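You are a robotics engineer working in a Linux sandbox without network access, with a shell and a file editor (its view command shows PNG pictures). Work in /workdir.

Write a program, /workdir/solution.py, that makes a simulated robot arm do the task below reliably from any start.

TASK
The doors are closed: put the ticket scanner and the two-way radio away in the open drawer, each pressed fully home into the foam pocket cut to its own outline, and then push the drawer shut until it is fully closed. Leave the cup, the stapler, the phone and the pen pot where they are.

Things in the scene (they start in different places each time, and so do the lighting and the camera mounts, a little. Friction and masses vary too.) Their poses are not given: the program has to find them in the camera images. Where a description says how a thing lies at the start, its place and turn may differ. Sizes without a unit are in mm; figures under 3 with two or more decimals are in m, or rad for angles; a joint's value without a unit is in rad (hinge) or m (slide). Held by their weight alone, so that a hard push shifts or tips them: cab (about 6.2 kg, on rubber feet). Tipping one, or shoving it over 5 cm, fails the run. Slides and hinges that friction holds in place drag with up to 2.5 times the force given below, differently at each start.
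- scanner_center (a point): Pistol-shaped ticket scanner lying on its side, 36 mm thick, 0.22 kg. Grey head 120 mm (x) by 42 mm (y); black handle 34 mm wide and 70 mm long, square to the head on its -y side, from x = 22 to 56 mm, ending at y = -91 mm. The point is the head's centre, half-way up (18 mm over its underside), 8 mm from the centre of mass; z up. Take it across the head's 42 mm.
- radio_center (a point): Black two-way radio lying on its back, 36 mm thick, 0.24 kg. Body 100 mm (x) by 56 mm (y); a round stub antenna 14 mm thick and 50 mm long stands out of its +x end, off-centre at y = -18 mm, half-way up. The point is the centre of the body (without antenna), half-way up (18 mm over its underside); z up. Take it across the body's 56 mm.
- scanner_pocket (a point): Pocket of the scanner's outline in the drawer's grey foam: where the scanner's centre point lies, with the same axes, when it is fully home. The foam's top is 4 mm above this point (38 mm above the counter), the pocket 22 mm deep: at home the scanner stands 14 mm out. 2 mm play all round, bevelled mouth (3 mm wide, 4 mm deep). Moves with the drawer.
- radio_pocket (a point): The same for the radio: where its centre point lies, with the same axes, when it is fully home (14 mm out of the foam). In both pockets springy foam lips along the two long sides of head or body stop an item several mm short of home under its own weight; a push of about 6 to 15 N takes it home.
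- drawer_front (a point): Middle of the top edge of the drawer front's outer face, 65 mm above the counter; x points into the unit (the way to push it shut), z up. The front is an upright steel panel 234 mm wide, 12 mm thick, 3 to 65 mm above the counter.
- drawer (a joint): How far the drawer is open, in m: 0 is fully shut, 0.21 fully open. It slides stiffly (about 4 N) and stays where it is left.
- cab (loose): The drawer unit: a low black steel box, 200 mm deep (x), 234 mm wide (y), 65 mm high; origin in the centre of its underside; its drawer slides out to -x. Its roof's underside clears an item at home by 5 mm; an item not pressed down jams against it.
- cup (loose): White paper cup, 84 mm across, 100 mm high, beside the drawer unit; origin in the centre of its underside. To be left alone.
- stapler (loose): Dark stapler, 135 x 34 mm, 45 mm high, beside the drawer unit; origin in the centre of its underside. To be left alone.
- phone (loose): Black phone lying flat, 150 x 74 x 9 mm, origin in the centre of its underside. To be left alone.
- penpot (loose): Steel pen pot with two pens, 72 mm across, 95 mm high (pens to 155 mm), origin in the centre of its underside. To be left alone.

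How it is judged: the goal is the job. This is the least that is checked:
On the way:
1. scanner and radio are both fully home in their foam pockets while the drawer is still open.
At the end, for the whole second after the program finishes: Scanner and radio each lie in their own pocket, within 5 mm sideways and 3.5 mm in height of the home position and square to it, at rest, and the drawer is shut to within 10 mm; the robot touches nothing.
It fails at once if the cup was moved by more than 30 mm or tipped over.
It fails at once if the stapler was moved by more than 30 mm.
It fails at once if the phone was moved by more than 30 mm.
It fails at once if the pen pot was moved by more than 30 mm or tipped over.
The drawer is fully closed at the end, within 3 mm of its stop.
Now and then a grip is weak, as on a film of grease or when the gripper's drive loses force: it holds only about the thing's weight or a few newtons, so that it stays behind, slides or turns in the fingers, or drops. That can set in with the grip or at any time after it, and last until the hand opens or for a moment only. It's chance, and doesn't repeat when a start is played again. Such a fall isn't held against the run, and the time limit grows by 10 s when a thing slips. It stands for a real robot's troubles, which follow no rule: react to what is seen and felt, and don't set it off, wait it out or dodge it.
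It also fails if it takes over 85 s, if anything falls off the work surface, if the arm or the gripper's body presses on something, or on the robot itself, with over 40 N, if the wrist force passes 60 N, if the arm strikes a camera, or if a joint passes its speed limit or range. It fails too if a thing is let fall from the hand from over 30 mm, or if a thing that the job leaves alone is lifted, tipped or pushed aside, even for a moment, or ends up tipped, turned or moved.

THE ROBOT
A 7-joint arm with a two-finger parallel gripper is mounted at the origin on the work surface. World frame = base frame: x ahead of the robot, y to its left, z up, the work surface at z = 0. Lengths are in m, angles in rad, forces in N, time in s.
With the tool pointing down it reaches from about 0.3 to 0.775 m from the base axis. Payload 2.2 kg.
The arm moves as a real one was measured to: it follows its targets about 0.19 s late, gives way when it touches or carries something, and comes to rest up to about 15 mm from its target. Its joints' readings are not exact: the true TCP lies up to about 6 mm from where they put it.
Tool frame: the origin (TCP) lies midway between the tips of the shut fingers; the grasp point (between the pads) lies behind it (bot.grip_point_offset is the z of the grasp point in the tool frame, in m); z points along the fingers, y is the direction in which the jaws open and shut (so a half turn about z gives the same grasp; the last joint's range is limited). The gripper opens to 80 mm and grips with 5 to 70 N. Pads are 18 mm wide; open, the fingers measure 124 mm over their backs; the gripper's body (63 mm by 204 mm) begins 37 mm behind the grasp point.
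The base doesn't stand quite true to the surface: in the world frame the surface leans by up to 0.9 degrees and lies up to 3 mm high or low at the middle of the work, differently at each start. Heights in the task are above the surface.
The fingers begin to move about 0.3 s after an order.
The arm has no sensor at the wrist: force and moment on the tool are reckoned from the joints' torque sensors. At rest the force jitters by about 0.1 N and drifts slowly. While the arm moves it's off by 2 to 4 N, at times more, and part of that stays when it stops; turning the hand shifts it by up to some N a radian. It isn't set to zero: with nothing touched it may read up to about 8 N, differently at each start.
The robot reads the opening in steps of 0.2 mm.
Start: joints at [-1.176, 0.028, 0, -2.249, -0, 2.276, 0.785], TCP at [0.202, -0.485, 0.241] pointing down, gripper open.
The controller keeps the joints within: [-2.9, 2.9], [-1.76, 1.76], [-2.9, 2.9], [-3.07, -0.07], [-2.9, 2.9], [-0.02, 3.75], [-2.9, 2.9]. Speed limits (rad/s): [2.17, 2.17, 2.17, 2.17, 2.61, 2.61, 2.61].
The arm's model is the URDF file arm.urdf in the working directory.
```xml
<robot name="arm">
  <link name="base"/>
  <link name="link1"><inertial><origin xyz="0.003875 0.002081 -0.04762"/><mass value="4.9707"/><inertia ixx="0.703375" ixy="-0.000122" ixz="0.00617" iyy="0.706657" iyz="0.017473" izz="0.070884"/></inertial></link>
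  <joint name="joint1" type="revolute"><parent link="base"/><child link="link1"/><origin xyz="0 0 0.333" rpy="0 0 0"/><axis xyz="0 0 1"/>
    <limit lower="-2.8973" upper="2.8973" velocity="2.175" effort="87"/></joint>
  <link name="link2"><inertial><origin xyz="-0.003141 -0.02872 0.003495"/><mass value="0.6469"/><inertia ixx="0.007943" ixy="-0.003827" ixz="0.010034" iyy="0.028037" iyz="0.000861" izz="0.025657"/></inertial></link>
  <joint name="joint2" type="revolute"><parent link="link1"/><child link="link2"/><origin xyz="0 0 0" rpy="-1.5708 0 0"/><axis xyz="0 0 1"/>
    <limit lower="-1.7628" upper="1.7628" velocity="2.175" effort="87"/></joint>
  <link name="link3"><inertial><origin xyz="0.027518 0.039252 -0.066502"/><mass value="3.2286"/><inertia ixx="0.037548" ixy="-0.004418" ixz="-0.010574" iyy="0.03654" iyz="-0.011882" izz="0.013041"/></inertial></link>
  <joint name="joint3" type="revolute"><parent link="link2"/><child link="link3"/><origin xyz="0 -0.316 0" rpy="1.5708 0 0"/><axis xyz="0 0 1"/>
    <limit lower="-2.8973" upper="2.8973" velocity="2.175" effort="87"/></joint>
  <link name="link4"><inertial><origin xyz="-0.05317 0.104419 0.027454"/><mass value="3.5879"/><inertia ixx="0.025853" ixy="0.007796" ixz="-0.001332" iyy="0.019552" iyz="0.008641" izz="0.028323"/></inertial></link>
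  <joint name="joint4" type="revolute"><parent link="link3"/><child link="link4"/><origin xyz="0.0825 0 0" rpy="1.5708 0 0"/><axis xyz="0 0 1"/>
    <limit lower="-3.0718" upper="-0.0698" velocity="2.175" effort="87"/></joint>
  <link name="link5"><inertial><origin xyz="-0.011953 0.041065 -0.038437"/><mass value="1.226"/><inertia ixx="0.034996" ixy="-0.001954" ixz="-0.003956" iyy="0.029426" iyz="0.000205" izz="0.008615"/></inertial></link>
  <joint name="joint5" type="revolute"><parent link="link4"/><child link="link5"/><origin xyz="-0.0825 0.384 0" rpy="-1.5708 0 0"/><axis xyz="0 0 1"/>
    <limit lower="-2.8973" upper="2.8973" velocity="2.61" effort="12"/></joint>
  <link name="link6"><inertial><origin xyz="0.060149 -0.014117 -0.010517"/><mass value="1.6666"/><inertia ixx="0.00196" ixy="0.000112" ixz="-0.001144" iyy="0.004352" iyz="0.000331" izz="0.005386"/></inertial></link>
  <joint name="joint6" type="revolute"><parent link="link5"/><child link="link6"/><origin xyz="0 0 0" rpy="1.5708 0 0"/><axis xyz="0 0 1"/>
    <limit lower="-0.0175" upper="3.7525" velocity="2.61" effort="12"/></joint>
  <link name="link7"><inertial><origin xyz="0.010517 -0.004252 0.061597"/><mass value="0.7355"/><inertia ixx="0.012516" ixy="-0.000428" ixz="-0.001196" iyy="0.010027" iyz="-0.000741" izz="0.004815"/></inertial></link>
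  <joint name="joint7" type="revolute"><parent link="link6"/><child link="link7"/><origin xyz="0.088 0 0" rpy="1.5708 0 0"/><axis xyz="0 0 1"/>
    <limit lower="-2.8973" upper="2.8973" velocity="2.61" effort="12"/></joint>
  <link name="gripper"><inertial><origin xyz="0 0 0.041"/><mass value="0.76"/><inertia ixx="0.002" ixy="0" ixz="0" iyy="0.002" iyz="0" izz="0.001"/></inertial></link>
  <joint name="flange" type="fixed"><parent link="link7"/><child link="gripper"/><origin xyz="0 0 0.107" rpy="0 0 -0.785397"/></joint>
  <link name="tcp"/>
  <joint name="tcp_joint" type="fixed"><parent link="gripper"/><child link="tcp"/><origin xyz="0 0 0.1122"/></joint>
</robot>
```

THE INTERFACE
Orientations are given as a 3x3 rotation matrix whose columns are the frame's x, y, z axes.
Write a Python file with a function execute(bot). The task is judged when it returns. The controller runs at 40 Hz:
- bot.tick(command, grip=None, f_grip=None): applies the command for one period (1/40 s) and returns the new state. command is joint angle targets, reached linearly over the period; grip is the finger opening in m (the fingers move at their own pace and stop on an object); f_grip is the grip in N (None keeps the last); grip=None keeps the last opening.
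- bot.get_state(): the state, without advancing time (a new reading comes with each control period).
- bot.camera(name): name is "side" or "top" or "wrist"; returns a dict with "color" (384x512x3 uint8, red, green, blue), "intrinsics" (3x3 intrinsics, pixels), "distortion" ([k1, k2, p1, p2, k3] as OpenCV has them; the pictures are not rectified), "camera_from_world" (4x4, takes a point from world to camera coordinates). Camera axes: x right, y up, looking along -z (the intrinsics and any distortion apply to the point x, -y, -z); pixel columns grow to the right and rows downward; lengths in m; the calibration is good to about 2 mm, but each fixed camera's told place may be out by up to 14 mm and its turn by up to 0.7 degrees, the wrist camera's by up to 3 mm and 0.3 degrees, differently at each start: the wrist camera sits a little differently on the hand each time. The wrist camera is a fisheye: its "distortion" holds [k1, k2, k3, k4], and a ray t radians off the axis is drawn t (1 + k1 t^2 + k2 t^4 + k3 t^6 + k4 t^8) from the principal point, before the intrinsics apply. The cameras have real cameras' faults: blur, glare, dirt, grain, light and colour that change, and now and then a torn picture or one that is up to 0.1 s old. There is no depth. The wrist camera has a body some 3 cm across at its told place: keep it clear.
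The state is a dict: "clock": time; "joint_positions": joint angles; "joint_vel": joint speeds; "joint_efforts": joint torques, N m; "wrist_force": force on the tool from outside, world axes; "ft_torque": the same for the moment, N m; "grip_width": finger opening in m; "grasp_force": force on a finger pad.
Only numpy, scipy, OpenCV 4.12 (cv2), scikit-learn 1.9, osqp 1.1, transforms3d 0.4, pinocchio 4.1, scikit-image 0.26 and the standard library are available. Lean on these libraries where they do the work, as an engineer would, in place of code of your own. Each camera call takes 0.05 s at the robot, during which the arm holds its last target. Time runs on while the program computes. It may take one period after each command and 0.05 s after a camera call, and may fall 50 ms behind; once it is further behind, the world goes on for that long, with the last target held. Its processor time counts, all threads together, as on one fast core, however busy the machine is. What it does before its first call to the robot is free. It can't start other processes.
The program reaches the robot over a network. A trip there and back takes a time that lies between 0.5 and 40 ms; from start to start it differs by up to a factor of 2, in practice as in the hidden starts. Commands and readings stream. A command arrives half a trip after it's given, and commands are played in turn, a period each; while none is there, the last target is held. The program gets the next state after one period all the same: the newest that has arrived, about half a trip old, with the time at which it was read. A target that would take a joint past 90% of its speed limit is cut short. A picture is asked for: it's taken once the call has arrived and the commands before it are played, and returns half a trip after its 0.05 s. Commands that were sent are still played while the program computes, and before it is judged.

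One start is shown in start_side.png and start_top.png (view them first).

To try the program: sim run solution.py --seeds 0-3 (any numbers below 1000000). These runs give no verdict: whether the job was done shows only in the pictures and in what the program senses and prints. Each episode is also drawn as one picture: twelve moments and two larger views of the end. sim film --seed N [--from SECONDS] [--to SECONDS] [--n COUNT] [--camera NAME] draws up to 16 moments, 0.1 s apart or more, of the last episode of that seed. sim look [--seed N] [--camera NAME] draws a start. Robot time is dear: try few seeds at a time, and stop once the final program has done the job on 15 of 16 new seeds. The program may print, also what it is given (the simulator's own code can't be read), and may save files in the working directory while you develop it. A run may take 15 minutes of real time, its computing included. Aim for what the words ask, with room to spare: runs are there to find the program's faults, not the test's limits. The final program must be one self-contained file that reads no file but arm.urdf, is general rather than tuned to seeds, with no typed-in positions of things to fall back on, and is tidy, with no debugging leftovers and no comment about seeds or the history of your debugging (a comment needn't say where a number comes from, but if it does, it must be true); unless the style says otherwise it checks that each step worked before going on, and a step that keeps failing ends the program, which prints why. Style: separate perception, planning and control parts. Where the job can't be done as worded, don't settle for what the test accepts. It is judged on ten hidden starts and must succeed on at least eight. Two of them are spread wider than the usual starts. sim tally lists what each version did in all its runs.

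View /workdir/start_side.png

View /workdir/start_top.png

```bash
cd /workdir; ls -la; sim --help; nproc; cat arm.urdf | head -5
```

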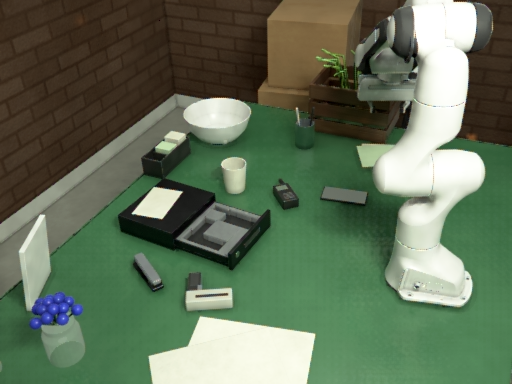

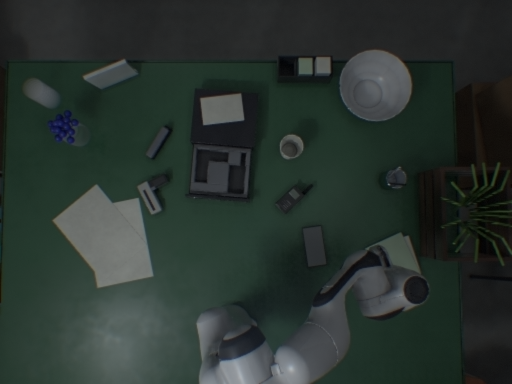

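```text
total 428
drwxr-xr-x  3 agent agent   4096 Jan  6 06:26 .
drwxr-xr-x 23 root  root    4096 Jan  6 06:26 ..
-rw-r--r--  1 agent agent   3571 Jan  1  1970 arm.urdf
drwxr-xr-x  2 agent agent   4096 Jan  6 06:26 pics
-rw-r--r--  1 agent agent 235160 Jan  1  1970 start_side.png
-rw-r--r--  1 agent agent 183805 Jan  1  1970 start_top.png
usage: sim [-h] {run,look,film,tally} ...

positional arguments:
  {run,look,film,tally}

options:
  -h, --help            show this help message and exit
4
<robot name="arm">
  <link name="base"/>
  <link name="link1"><inertial><origin xyz="0.003875 0.002081 -0.04762"/><mass value="4.9707"/><inertia ixx="0.703375" ixy="-0.000122" ixz="0.00617" iyy="0.706657" iyz="0.017473" izz="0.070884"/></inertial></link>
  <joint name="joint1" type="revolute"><parent link="base"/><child link="link1"/><origin xyz="0 0 0.333" rpy="0 0 0"/><axis xyz="0 0 1"/>
    <limit lower="-2.8973" upper="2.8973" velocity="2.175" effort="87"/></joint>
```

```bash
cd /workdir; for c in run look film tally; do sim $c --help; done; ls pics; for s in 0 1 2 3; do sim look --seed $s --camera top; done; ls -R .
```

```text
usage: sim run [-h] [--seeds SEEDS] [--film] program

positional arguments:
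  program

options:
  -h, --help     show this help message and exit
  --seeds SEEDS
  --film
usage: sim look [-h] [--seed SEED] [--camera CAMERA]

options:
  -h, --help       show this help message and exit
  --seed SEED
  --camera CAMERA
usage: sim film [-h] [--seed SEED] [--from START] [--to STOP] [--n N]
                [--camera CAMERA]

options:
  -h, --help       show this help message and exit
  --seed SEED
  --from START
  --to STOP
  --n N
  --camera CAMERA
usage: sim tally [-h] [program]

positional arguments:
  program

options:
  -h, --help  show this help message and exit
picture: /workdir/pics/look_1.png
picture: /workdir/pics/look_2.png
picture: /workdir/pics/look_3.png
picture: /workdir/pics/look_4.png
.:
arm.urdf
pics
start_side.png
start_top.png

./pics:
look_1.png
look_2.png
look_3.png
look_4.png
```

```bash
cd /workdir; for s in 4 5 6 7 8 9 10 11; do sim look --seed $s --camera top; done; sim look --seed 0 --camera wrist; python3 -c "
import cv2,numpy as np
ims=[cv2.imread(f'pics/look_{i}.png') for i in range(1,13)]
print(ims[0].shape)
cv2.imwrite('m.png',np.vstack([np.hstack(ims[i*3:i*3+3]) for i in range(4)]))"
```

View /workdir/m.png

View /workdir/pics/look_13.png

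```text
picture: /workdir/pics/look_5.png
picture: /workdir/pics/look_6.png
picture: /workdir/pics/look_7.png
picture: /workdir/pics/look_8.png
picture: /workdir/pics/look_9.png
picture: /workdir/pics/look_10.png
picture: /workdir/pics/look_11.png
picture: /workdir/pics/look_12.png
picture: /workdir/pics/look_13.png
(384, 512, 3)
```

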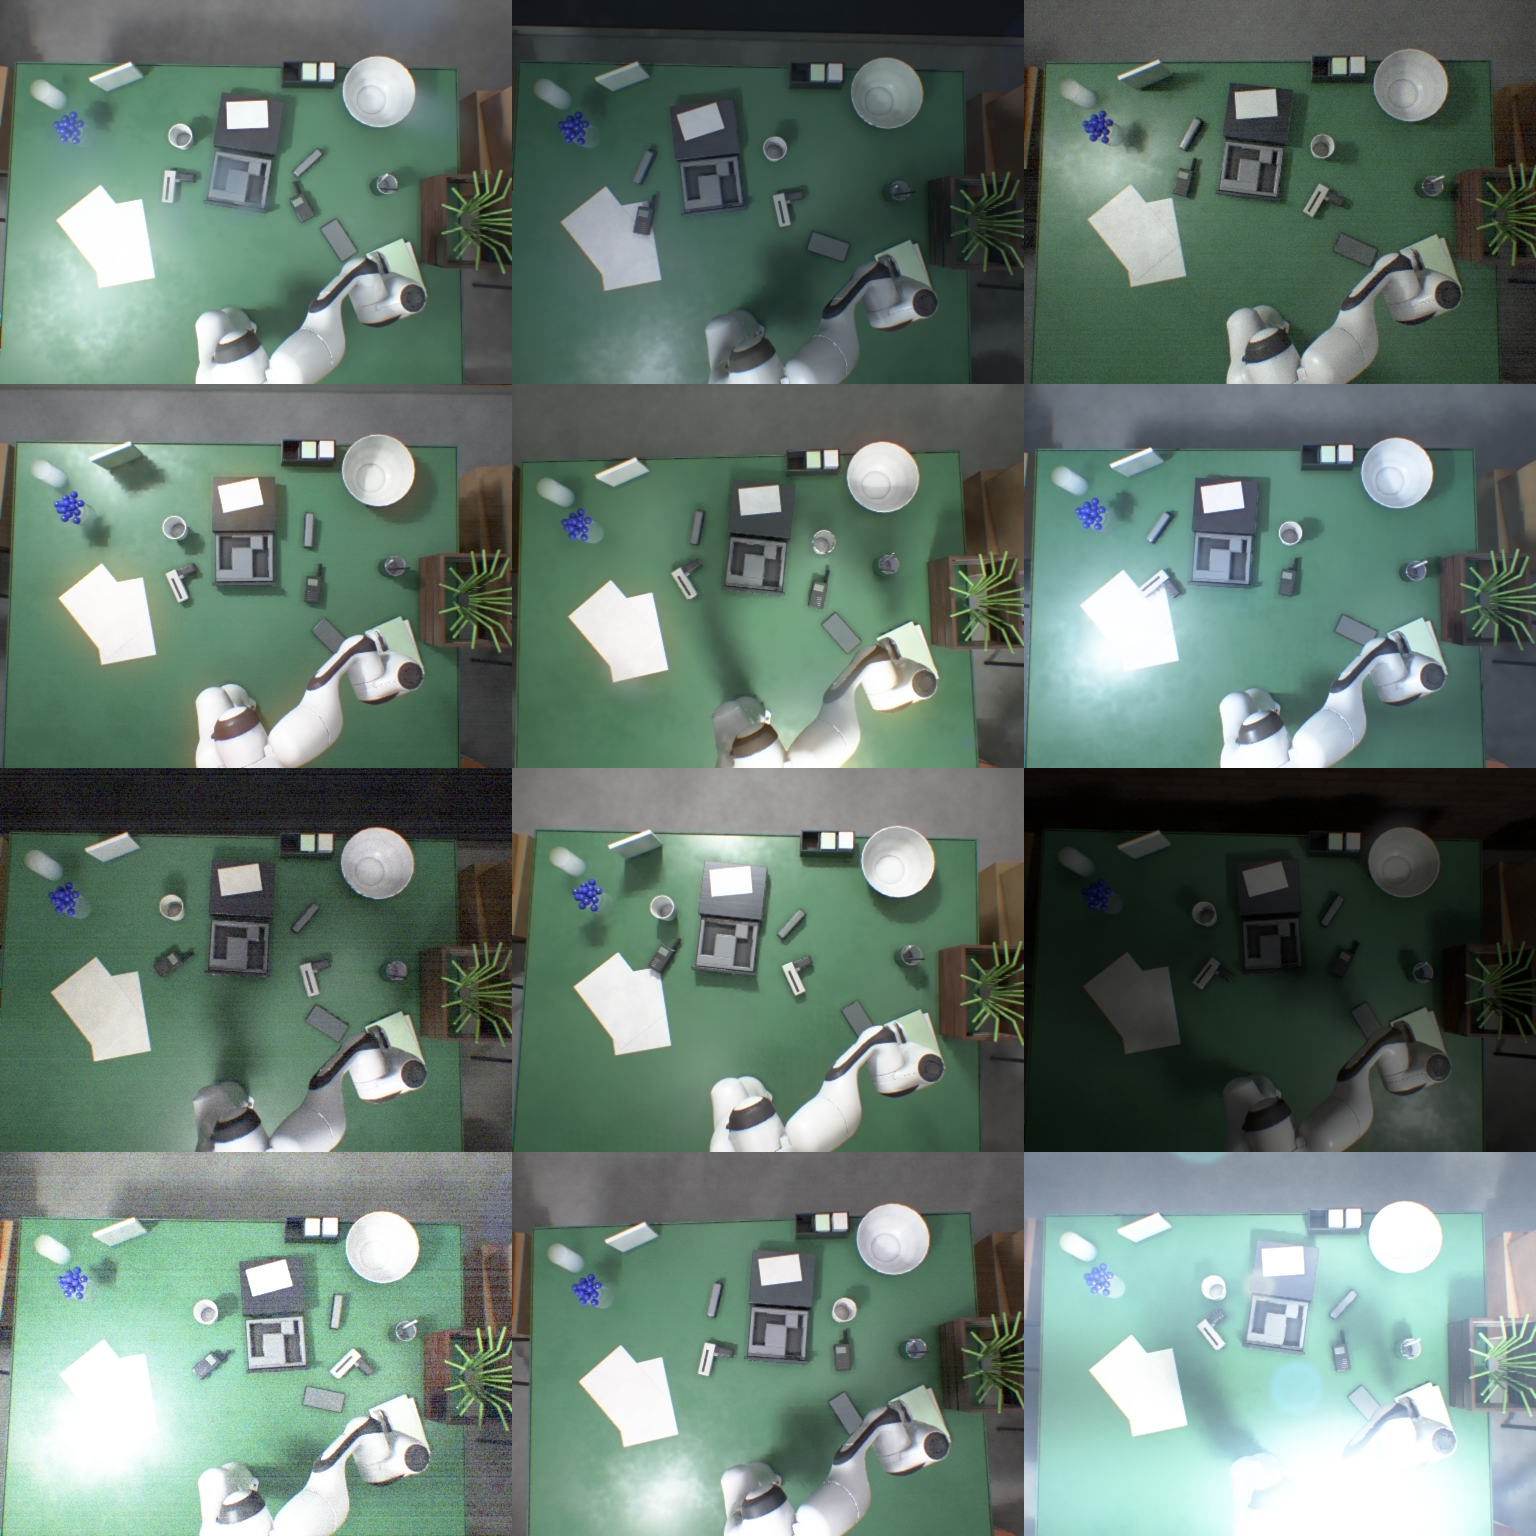

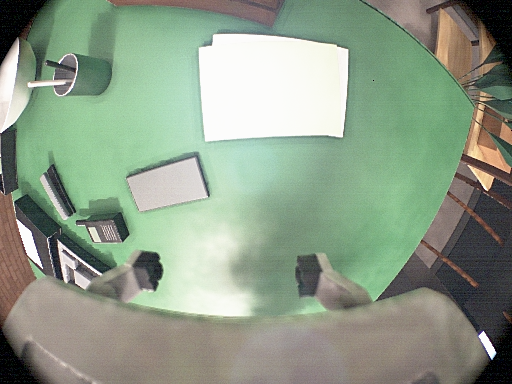

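```bash
cd /workdir; mkdir -p data; cat > ex1.py <<'E'
import numpy as np, pinocchio as pin, pickle, time, cv2
np.set_printoptions(precision=4,suppress=True,linewidth=150)
M=pin.buildModelFromUrdf('arm.urdf');D=M.createData();F=M.getFrameId('tcp')
def fk(q):
    pin.framesForwardKinematics(M,D,q);return D.oMf[F].homogeneous.copy()
def ik(T,q):
    q=q.copy()
    for i in range(50):
        C=fk(q);e=np.r_[T[:3,3]-C[:3,3],pin.log3(T[:3,:3]@C[:3,:3].T)]
        J=pin.computeFrameJacobian(M,D,q,F,pin.LOCAL_WORLD_ALIGNED)
        Jp=J.T@np.linalg.inv(J@J.T+1e-6*np.eye(6))
        n=np.zeros(7);n[2]=-q[2]*.5
        q+=Jp@e+(np.eye(7)-Jp@J)@n
    return q
def pose(p,yaw):
    c,s=np.cos(yaw),np.sin(yaw);T=np.eye(4);T[:3,:3]=[[c,s,0],[s,-c,0],[0,0,-1]];T[:3,3]=p;return T
def execute(bot):
    print([a for a in dir(bot) if a[0]!='_'],bot.grip_point_offset)
    s=bot.get_state();print(s);q=np.array(s['joint_positions']);print(fk(q))
    out=[];log=[]
    def snap(n):
        c=bot.camera(n);s=bot.get_state();out.append((n,c,s));return c,s
    for n in('top','side','wrist'):
        c,s=snap(n);print(n,{k:v for k,v in c.items() if k!='color'},np.linalg.inv(c['camera_from_world']))
    print(np.linalg.inv(fk(q))@np.linalg.inv(c['camera_from_world']))
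    for p,y in [((.42,0,.25),0),((.42,0,.16),0),((.45,0,.12),0),((.5,0,.16),np.pi/2),((.42,.2,.16),0),((.42,-.2,.16),0)]:
        q1=ik(pose(p,y),q);N=int(40*max(1,abs(q1-q).max()*1.875/1.3))
        for i in range(1,N+41):
            u=min(1,i/N);u=u**3*(10-15*u+6*u*u);qc=q+(q1-q)*u;s=bot.tick(qc);log.append((qc,s))
        q=q1;c,s=snap('wrist');T=fk(np.array(s['joint_positions']))
        print(p,T[:3,3]-p,s['joint_positions']-q,s['wrist_force'],s['clock'])
        print((np.linalg.inv(T)@np.linalg.inv(c['camera_from_world']))[:3].ravel())
    pickle.dump((out,log),open('data/ex1_%d.pkl'%(time.time()),'wb'))
E
sim run ex1.py --seeds 0; ls data
```

```text
seed 0: ran (17.97 s)
  peaks (forces smoothed over 0.04 s; joint_speed as a share of its limit): {'wrist_N': 2.58, 'joint_speed': 0.62}
  printed:
    ['IKError', 'camera', 'get_state', 'grip_point_offset', 'tick'] -0.0088
    {'clock': 0.0, 'joint_positions': array([-1.1761,  0.0281,  0.0001, -2.2507,  0.    ,  2.2762,  0.7854]), 'joint_vel': array([-0.0039, -0.0021, -0.0034, -0.0004,  0.0019,  0.0059,  0.0006]), 'joint_efforts': array([ -1.9988, -32.0704,  -1.9718,  24.2716,   0.2216,   3.378 ,   0.2186]), 'wrist_force': array([ 2.4522,  2.9285, -4.7914]), 'ft_torque': array([ 0.4648, -0.1778,  0.1268]), 'grasp_force': 0.0, 'grip_width': 0.080442}
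    [[ 0.3846 -0.9231 -0.001   0.2016]
     [-0.9231 -0.3846  0.0025 -0.4838]
     [-0.0027 -0.     -1.      0.24  ]
     [ 0.      0.      0.      1.    ]]
    top {'intrinsics': array([[428.408,   0.   , 255.5  ],
           [  0.   , 428.408, 191.5  ],
           [  0.   ,   0.   ,   1.   ]]), 'distortion': array([0., 0., 0., 0., 0.]), 'camera_from_world': array([[ 0.0054, -0.9999, -0.0092, -0.0863],
           [ 0.9975,  0.0047,  0.0705, -0.5009],
           [-0.0705, -0.0096,  0.9975, -1.5943],
           [ 0.    ,  0.    ,  0.    ,  1.    ]])} [[ 0.0054  0.9975 -0.0705  0.3877]
     [-0.9999  0.0047 -0.0096 -0.0993]
     [-0.0092  0.0705  0.9975  1.6248]
     [ 0.      0.      0.      1.    ]]
    side {'intrinsics': array([[565.84,   0.  , 263.1 ],
           [  0.  , 565.84, 198.62],
           [  0.  ,   0.  ,   1.  ]]), 'distortion': array([0.0956, 0.    , 0.    , 0.    , 0.    ]), 'camera_from_world': array([[-0.9002, -0.4354, -0.004 ,  0.4093],
           [ 0.2505, -0.5254,  0.8132, -0.211 ],
           [-0.3562,  0.731 ,  0.582 , -1.5503],
           [ 0.    ,  0.    ,  0.    ,  1.    ]])} [[-0.9002  0.2505 -0.3562 -0.1309]
     [-0.4354 -0.5254  0.731   1.2006]
     [-0.004   0.8132  0.582   1.0755]
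     [ 0.      0.      0.      1.    ]]
    wrist {'intrinsics': array([[212.116,   0.   , 252.668],
           [  0.   , 212.38 , 190.9  ],
           [  0.   ,   0.   ,   1.   ]]), 'distortion': array([-0.0184, -0.0012, -0.0013,  0.    ]), 'camera_from_world': array([[-0.923 , -0.3848,  0.0008, -0.0172],
           [ 0.3586, -0.861 , -0.3607, -0.4417],
           [ 0.1395, -0.3326,  0.9327, -0.5264],
           [ 0.    ,  0.    ,  0.    ,  1.    ]])} [[-0.923   0.3586  0.1395  0.216 ]
     [-0.3848 -0.861  -0.3326 -0.562 ]
     [ 0.0008 -0.3607  0.9327  0.3316]
     [ 0.      0.      0.      1.    ]]
    [[ 0.0002  0.9337  0.3582  0.0775]
     [ 1.      0.0001 -0.0009  0.0168]
     [-0.0008  0.3582 -0.9337 -0.0918]
     [ 0.      0.      0.      1.    ]]
    (0.42, 0, 0.25) [ 0.0013  0.0002 -0.004 ] [-0.0105  0.0212  0.012   0.0139  0.     -0.0117  0.0162] [-1.404   3.0468 -7.0999] 2.9167
    [ 0.0002  0.9337  0.3582  0.0775  1.      0.0001 -0.0009  0.0168 -0.0008  0.3582 -0.9337 -0.0918]
    (0.42, 0, 0.16) [-0.0029  0.0004 -0.0023] [-0.0105  0.0064  0.012   0.0063  0.     -0.0225  0.0162] [-3.528   2.4252 -4.761 ] 4.9833
    [ 0.0002  0.9336  0.3582  0.0775  1.      0.0001 -0.0008  0.0168 -0.0008  0.3582 -0.9336 -0.0918]
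    (0.45, 0, 0.12) [-0.0066  0.0008 -0.0011] [-0.0105 -0.0074  0.0117 -0.0085  0.     -0.0172  0.0162] [-2.8104  2.1807 -5.8132] 7.05
    [ 0.0002  0.9337  0.3582  0.0775  1.      0.0001 -0.0009  0.0168 -0.0008  0.3582 -0.9337 -0.0918]
    (0.5, 0, 0.16) [-0.0037  0.0007 -0.002 ] [-0.0104 -0.0091  0.0115 -0.0231  0.      0.0264  0.0163] [-3.0765 -5.5858 -5.3743] 10.3667
    [ 0.0002  0.9336  0.3582  0.0775  1.      0.0001 -0.0008  0.0168 -0.0008  0.3582 -0.9336 -0.0918]
    (0.42, 0.2, 0.16) [ 0.0028 -0.0003 -0.0064] [-0.0149  0.0264  0.0115  0.0173  0.     -0.0064 -0.0114] [-2.0037  0.1206 -4.951 ] 14.3333
    [ 0.0002  0.9337  0.3582  0.0775  1.      0.0001 -0.0009  0.0168 -0.0008  0.3582 -0.9337 -0.0918]
    (0.42, -0.2, 0.16) [ 0.0021 -0.0015 -0.006 ] [ 0.0104  0.0255 -0.0112  0.0172  0.     -0.0064  0.0098] [-2.1641  2.0343 -5.7227] 16.675
    [ 0.0002  0.9336  0.3582  0.0775  1.      0.0001 -0.0008  0.0168 -0.0008  0.3582 -0.9336 -0.0918]
seed 0 drawn, picture: /workdir/pics/film_1_0.png
1 run
ex1_1799216916.pkl
```

```bash
cd /workdir; python3 -c "
import cv2,numpy as np,pickle,glob
o,l=pickle.load(open(glob.glob('data/ex1*')[0],'rb'))
ims=[cv2.resize(c['color'][...,::-1],None,fx=1.6,fy=1.6,interpolation=cv2.INTER_CUBIC) for n,c,s in o[3:]]
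cv2.imwrite('m.png',np.vstack([np.hstack(ims[i*2:i*2+2]) for i in range(3)]))
import matplotlib
"; python3 -c "import matplotlib; print(matplotlib.__version__)"
```

View /workdir/m.png

View /workdir/pics/film_1_0.png

```text
Traceback (most recent call last):
  File "<string>", line 6, in <module>
    import matplotlib
ModuleNotFoundError: No module named 'matplotlib'
Traceback (most recent call last):
  File "<string>", line 1, in <module>
    import matplotlib; print(matplotlib.__version__)
    ^^^^^^^^^^^^^^^^^
ModuleNotFoundError: No module named 'matplotlib'
```

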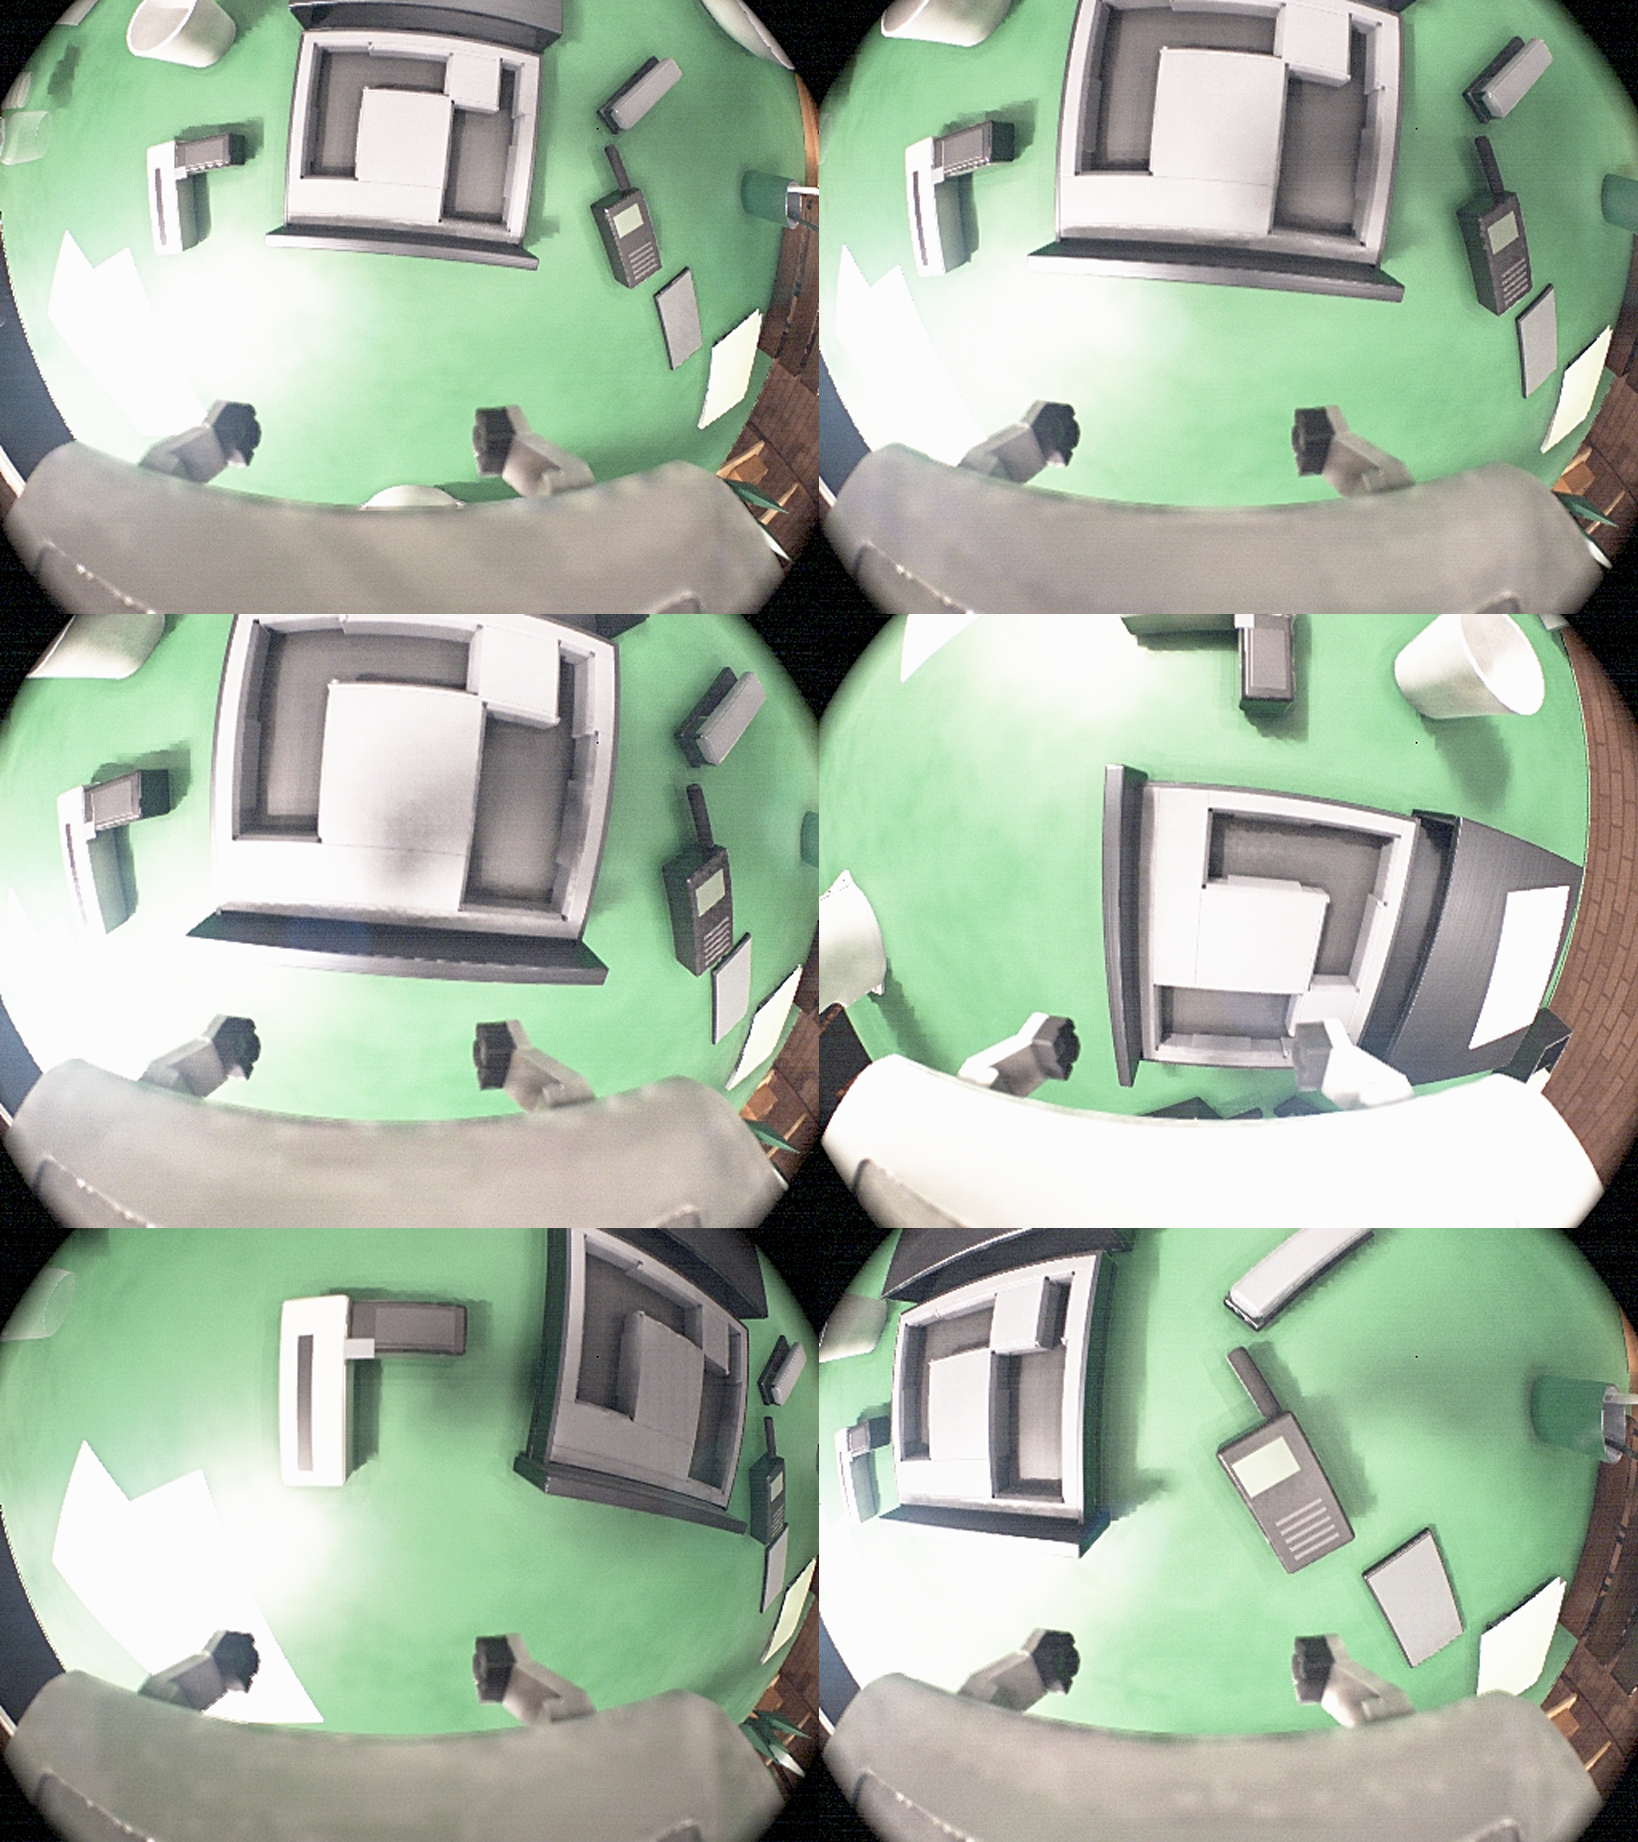

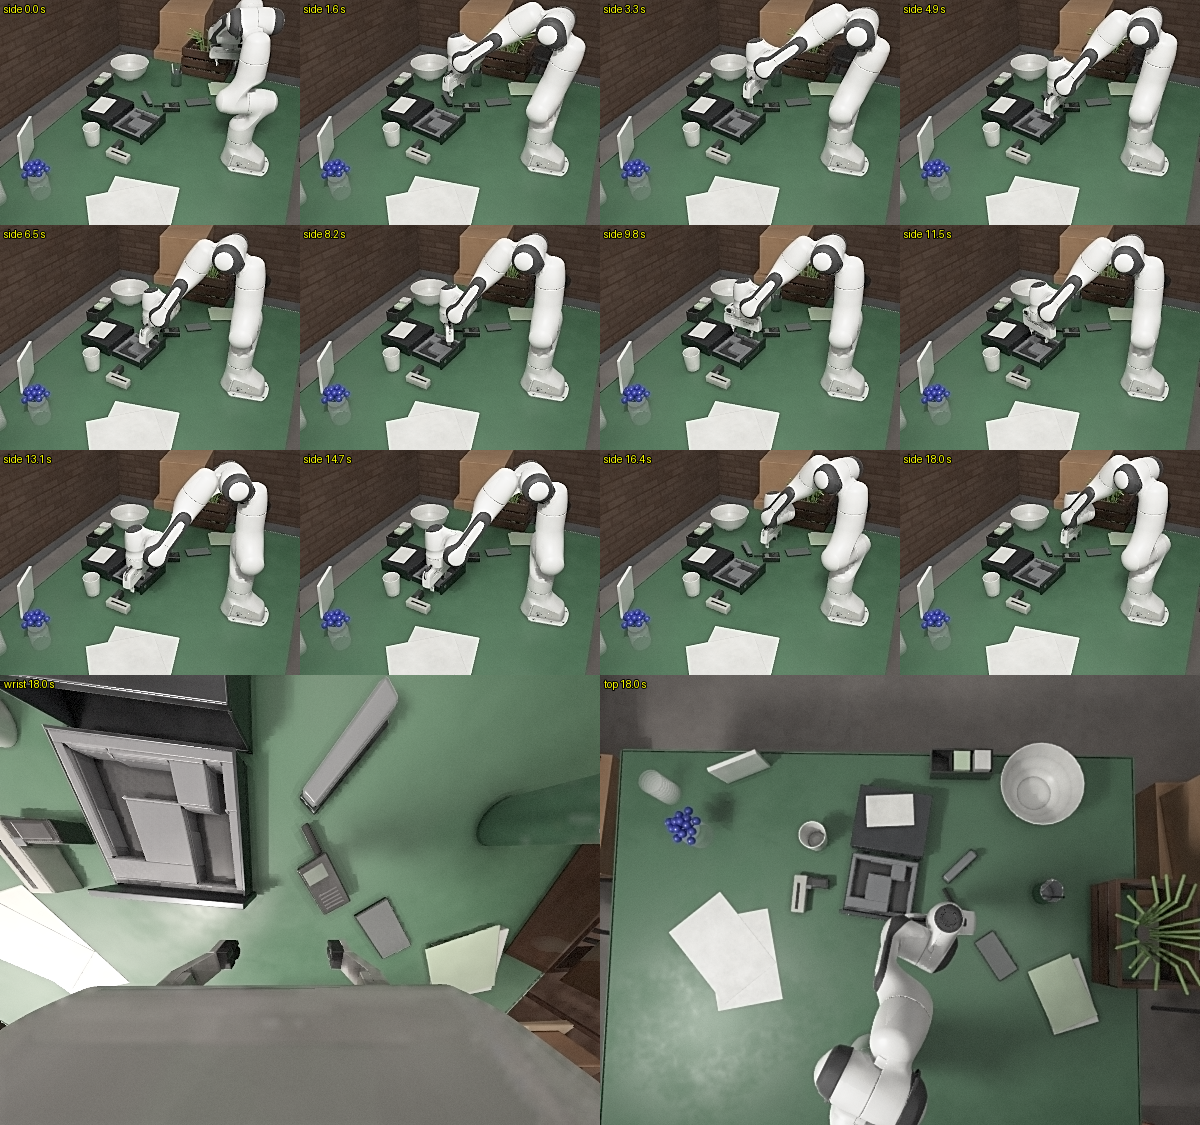

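```bash
cd /workdir; cat > u.py <<'E'
import cv2,numpy as np,pickle,glob
def proj(c,P,fish):
    X=(P@c['camera_from_world'][:3,:3].T+c['camera_from_world'][:3,3])*[1,-1,-1]
    K=c['intrinsics'];k=c['distortion']
    r=np.hypot(X[...,0],X[...,1])+1e-12
    if fish:
        t=np.arctan2(r,X[...,2]);d=t*(1+k[0]*t**2+k[1]*t**4+k[2]*t**6+k[3]*t**8)
    else:
        t=r/X[...,2];d=t*(1+k[0]*t**2)
    return np.stack([K[0,0]*d*X[...,0]/r+K[0,2],K[1,1]*d*X[...,1]/r+K[1,2]],-1)
def ortho(c,T,z,xr,yr,res,fish=True):
    xs=np.arange(xr[1],xr[0],-res);ys=np.arange(yr[1],yr[0],-res)
    X,Y=np.meshgrid(xs,ys,indexing='ij');P=np.stack([X,Y,X*0+z],-1)@T[:3,:3].T+T[:3,3]
    uv=proj(c,P,fish).astype('f4')
    return cv2.remap(c['color'][...,::-1].copy(),uv[...,0],uv[...,1],cv2.INTER_CUBIC)
def grid(im,xr,yr,res,step=.02):
    im=im.copy()
    for x in np.arange(np.ceil(xr[0]/step)*step,xr[1],step):
        r=int(round((xr[1]-x)/res));cv2.line(im,(0,r),(12,r),(0,0,255),1);cv2.putText(im,'%d'%round(x*1e3),(14,r+4),0,.4,(0,0,255))
        for y in np.arange(np.ceil(yr[0]/step)*step,yr[1],step):
            cv2.circle(im,(int(round((yr[1]-y)/res)),r),1,(0,0,255),-1)
    for y in np.arange(np.ceil(yr[0]/step)*step,yr[1],step):
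        r=int(round((yr[1]-y)/res));cv2.putText(im,'%d'%round(y*1e3),(r-10,12),0,.4,(0,0,255))
    return im
def T2(x,y,a,z=0):
    T=np.eye(4);T[:2,:2]=[[np.cos(a),-np.sin(a)],[np.sin(a),np.cos(a)]];T[:3,3]=x,y,z;return T
E
python3 -c "
from u import *
np.set_printoptions(precision=4,suppress=True,linewidth=170)
o,l=pickle.load(open(glob.glob('data/ex1*')[0],'rb'))
xr=(-.03,.24);yr=(-.14,.14);res=.00035
ims=[grid(ortho(o[i][1],T2(.475,-.035,-.11),.038,xr,yr,res),xr,yr,res) for i in (3,4,5,6)]
cv2.imwrite('m.png',np.vstack([np.hstack(ims[i*2:i*2+2]) for i in range(2)]))
for qc,s in l[0:200:4]: print(round(s['clock'],3),qc-s['joint_positions'],s['joint_vel'][[0,1,3,5]],s['wrist_force'])
"
```

View /workdir/m.png

```text
0.2 [ 0. -0.  0. -0. -0. -0.  0.] [0.0002 0.0024 0.0014 0.0019] [ 2.2921  2.9002 -4.981 ]
0.3 [ 0.0044 -0.0012  0.     -0.0011 -0.      0.      0.    ] [ 0.      0.0003 -0.0036 -0.001 ] [ 2.3177  2.7377 -4.6514]
0.4 [ 0.023  -0.0063  0.     -0.0054 -0.      0.0002  0.    ] [ 0.0032  0.0013 -0.0113  0.0007] [ 2.2783  2.4932 -4.4117]
0.5 [ 0.0586 -0.0171  0.     -0.0153 -0.      0.0006  0.    ] [ 0.0942 -0.0009 -0.0173 -0.0022] [ 0.9538  1.6632 -4.9219]
0.6 [ 0.1045 -0.0343 -0.     -0.0312  0.      0.0012  0.    ] [ 0.2759 -0.0027 -0.0283 -0.0027] [-0.0996  1.2693 -5.7167]
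0.7 [ 0.1523 -0.0575 -0.0007 -0.0518  0.      0.0021  0.    ] [ 0.5102 -0.017  -0.054  -0.0007] [-1.1277  1.355  -5.7653]
0.8 [ 0.1957 -0.0815 -0.0032 -0.0733 -0.      0.0032  0.    ] [ 0.7557 -0.0861 -0.1164 -0.0022] [-0.7086  2.1841 -5.4186]
0.9 [ 0.2296 -0.1018 -0.0073 -0.0922 -0.      0.0044  0.    ] [ 0.9887 -0.1674 -0.1816 -0.0015] [ 0.1111  1.3265 -5.82  ]
1.0 [ 0.2508 -0.1163 -0.0116 -0.1068 -0.      0.0057 -0.0001] [ 1.1723 -0.2466 -0.2475  0.0015] [ 0.7459  1.4592 -6.0677]
1.1 [ 0.2575 -0.1246 -0.0156 -0.1158 -0.      0.007  -0.0029] [ 1.2922 -0.2983 -0.3025 -0.0023] [ 0.4537  1.0493 -5.7057]
1.2 [ 0.2497 -0.1265 -0.0189 -0.1184 -0.      0.0082 -0.008 ] [ 1.3359 -0.3362 -0.3405 -0.0013] [ 1.539   2.6701 -5.6995]
1.3 [ 0.2285 -0.1221 -0.0209 -0.1142 -0.      0.0093 -0.0129] [ 1.2997 -0.356  -0.3611 -0.0037] [-0.6524  1.8865 -4.1131]
1.4 [ 0.196  -0.1117 -0.0214 -0.1036 -0.      0.0103 -0.0163] [ 1.1812 -0.3554 -0.3598  0.0006] [-0.2194  4.5289 -6.6936]
1.5 [ 0.156  -0.0962 -0.0215 -0.088  -0.      0.0109 -0.0178] [ 1.002  -0.3337 -0.3379 -0.001 ] [-0.9312  3.7408 -5.6786]
1.6 [ 0.1126 -0.0776 -0.0215 -0.0692 -0.      0.0114 -0.0179] [ 0.7752 -0.2887 -0.2897  0.0014] [-1.6148  3.9411 -5.9453]
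1.7 [ 0.0706 -0.0581 -0.0215 -0.0499 -0.      0.0116 -0.0179] [ 0.5344 -0.2267 -0.2284 -0.002 ] [-2.5994  2.6958 -5.8998]
1.8 [ 0.0362 -0.0407 -0.0215 -0.0329 -0.      0.0117 -0.0179] [ 0.2984 -0.1588 -0.156  -0.0019] [-1.515   2.1587 -6.44  ]
1.9 [ 0.0163 -0.0285 -0.0211 -0.0213 -0.      0.0117 -0.0179] [ 0.1143 -0.0843 -0.0826  0.0009] [-1.2596  1.9714 -6.3432]
2.0 [ 0.0106 -0.0226 -0.0191 -0.0157 -0.      0.0117 -0.0179] [ 0.0124 -0.0334 -0.0307  0.0024] [-0.8226  1.8864 -6.4875]
2.1 [ 0.0105 -0.0212 -0.0159 -0.0141 -0.      0.0117 -0.0175] [-0.0003  0.0043 -0.0026 -0.0026] [-1.0559  2.0833 -6.8601]
2.2 [ 0.0105 -0.0212 -0.013  -0.0139 -0.      0.0117 -0.0165] [-0.0006  0.0029 -0.0012 -0.0002] [-1.1882  2.7317 -7.0846]
2.3 [ 0.0105 -0.0212 -0.012  -0.0139 -0.      0.0117 -0.0162] [-0.0025 -0.0014  0.0015  0.001 ] [-1.5972  2.9732 -7.0546]
2.4 [ 0.0105 -0.0212 -0.012  -0.0139 -0.      0.0117 -0.0162] [ 0.0026 -0.002   0.001   0.0006] [-1.4604  3.0933 -7.0328]
2.5 [ 0.0105 -0.0212 -0.012  -0.0139 -0.      0.0117 -0.0162] [-0.0016 -0.0007 -0.0004 -0.    ] [-1.5399  2.9617 -6.841 ]
2.6 [ 0.0105 -0.0212 -0.012  -0.0139 -0.      0.0117 -0.0162] [ 0.0011  0.0002 -0.     -0.0043] [-1.4844  3.0252 -7.0068]
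2.7 [ 0.0105 -0.0212 -0.012  -0.0139 -0.      0.0117 -0.0162] [-0.0013  0.0003 -0.0009 -0.0009] [-1.3746  3.0728 -7.0821]
2.8 [ 0.0105 -0.0212 -0.012  -0.0139 -0.      0.0117 -0.0162] [ 0.0031  0.0002  0.0001 -0.0022] [-1.312   2.9533 -7.0501]
2.967 [ 0.0105 -0.021  -0.012  -0.014  -0.      0.012  -0.0162] [ 0.002  -0.0014  0.0006 -0.0011] [-1.4805  3.0043 -6.8735]
3.067 [ 0.0105 -0.0159 -0.012  -0.016  -0.      0.019  -0.0162] [-0.0013 -0.0042 -0.0021 -0.0019] [-1.3845  2.9199 -7.0374]
3.167 [ 0.0105 -0.0008 -0.012  -0.0213 -0.      0.0401 -0.0162] [ 0.0048  0.0006 -0.0142 -0.001 ] [-1.281   2.8194 -7.0846]
3.267 [ 0.0105  0.0252 -0.012  -0.0275 -0.      0.0733 -0.0162] [ 0.0018  0.0062 -0.0726  0.0913] [-1.1515  2.5947 -5.672 ]
3.367 [ 0.0105  0.0555 -0.012  -0.0304 -0.      0.1025 -0.0162] [-0.0033  0.0837 -0.1308  0.26  ] [-2.3064  1.5572 -4.7156]
3.467 [ 0.0105  0.0775 -0.012  -0.0296 -0.      0.1197 -0.0162] [ 0.001   0.2151 -0.162   0.4059] [-3.7381  2.819  -3.7711]
3.567 [ 0.0104  0.084  -0.012  -0.026  -0.      0.121  -0.0162] [ 0.0001  0.3311 -0.1647  0.4924] [-3.8141  2.4119 -4.2444]
3.667 [ 0.0105  0.074  -0.012  -0.0205 -0.      0.1069 -0.0162] [-0.0043  0.3818 -0.1398  0.4976] [-3.2285  1.6953 -5.3302]
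3.767 [ 0.0105  0.0515 -0.012  -0.0144 -0.      0.0817 -0.0162] [ 0.0007  0.3568 -0.0968  0.4183] [-3.0018  1.5393 -5.8778]
3.867 [ 0.0104  0.0247 -0.012  -0.0089 -0.      0.0534 -0.0162] [-0.0023  0.2711 -0.052   0.2807] [-3.383   0.8979 -5.5633]
3.967 [ 0.0104  0.0037 -0.012  -0.0063 -0.      0.033  -0.0162] [ 0.0017  0.145  -0.0007  0.1334] [-3.6148  1.483  -5.4993]
4.067 [ 0.0104 -0.0055 -0.012  -0.0063 -0.      0.025  -0.0162] [ 0.0022  0.0372 -0.0008  0.0384] [-3.6503  2.3635 -4.5676]
4.167 [ 0.0104 -0.0064 -0.012  -0.0063 -0.      0.0233 -0.0162] [-0.0024 -0.0004 -0.0007  0.0091] [-3.7573  2.3362 -4.5412]
4.267 [ 0.0104 -0.0064 -0.012  -0.0063 -0.      0.0227 -0.0162] [ 0.0015 -0.0037  0.0002  0.0026] [-3.4611  2.3674 -4.4568]
4.367 [ 0.0105 -0.0064 -0.012  -0.0063 -0.      0.0226 -0.0162] [ 0.0008  0.0001  0.0019 -0.001 ] [-3.5207  2.3831 -4.6604]
4.467 [ 0.0105 -0.0064 -0.012  -0.0063 -0.      0.0225 -0.0162] [0.0015 0.0031 0.0016 0.0035] [-3.6317  2.3358 -4.7803]
4.567 [ 0.0104 -0.0064 -0.012  -0.0063 -0.      0.0225 -0.0162] [-0.0016 -0.0046 -0.      0.0011] [-3.5094  2.2792 -4.6142]
4.667 [ 0.0105 -0.0064 -0.012  -0.0063 -0.      0.0225 -0.0162] [-0.0014  0.0008  0.0011  0.0014] [-3.5712  2.1829 -4.7547]
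4.767 [ 0.0105 -0.0064 -0.012  -0.0063 -0.      0.0225 -0.0162] [-0.0002 -0.0003 -0.0036  0.0035] [-3.6377  2.297  -4.707 ]
4.867 [ 0.0104 -0.0064 -0.012  -0.0063 -0.      0.0225 -0.0162] [0.0015 0.0059 0.0004 0.0022] [-3.6561  2.2969 -4.5004]
5.033 [ 0.0104 -0.0062 -0.012  -0.0062 -0.      0.0226 -0.0162] [ 0.0008 -0.0029  0.0001  0.0001] [-3.5709  2.3072 -4.6447]
5.133 [ 0.0105 -0.0016 -0.012  -0.004  -0.      0.025  -0.0162] [ 0.0009  0.0011  0.0022 -0.0001] [-3.655   2.2353 -4.5692]
5.233 [ 0.0104  0.0124 -0.012   0.0027 -0.      0.0317 -0.0162] [0.     0.0042 0.0013 0.007 ] [-3.6151  2.2154 -4.4379]
```

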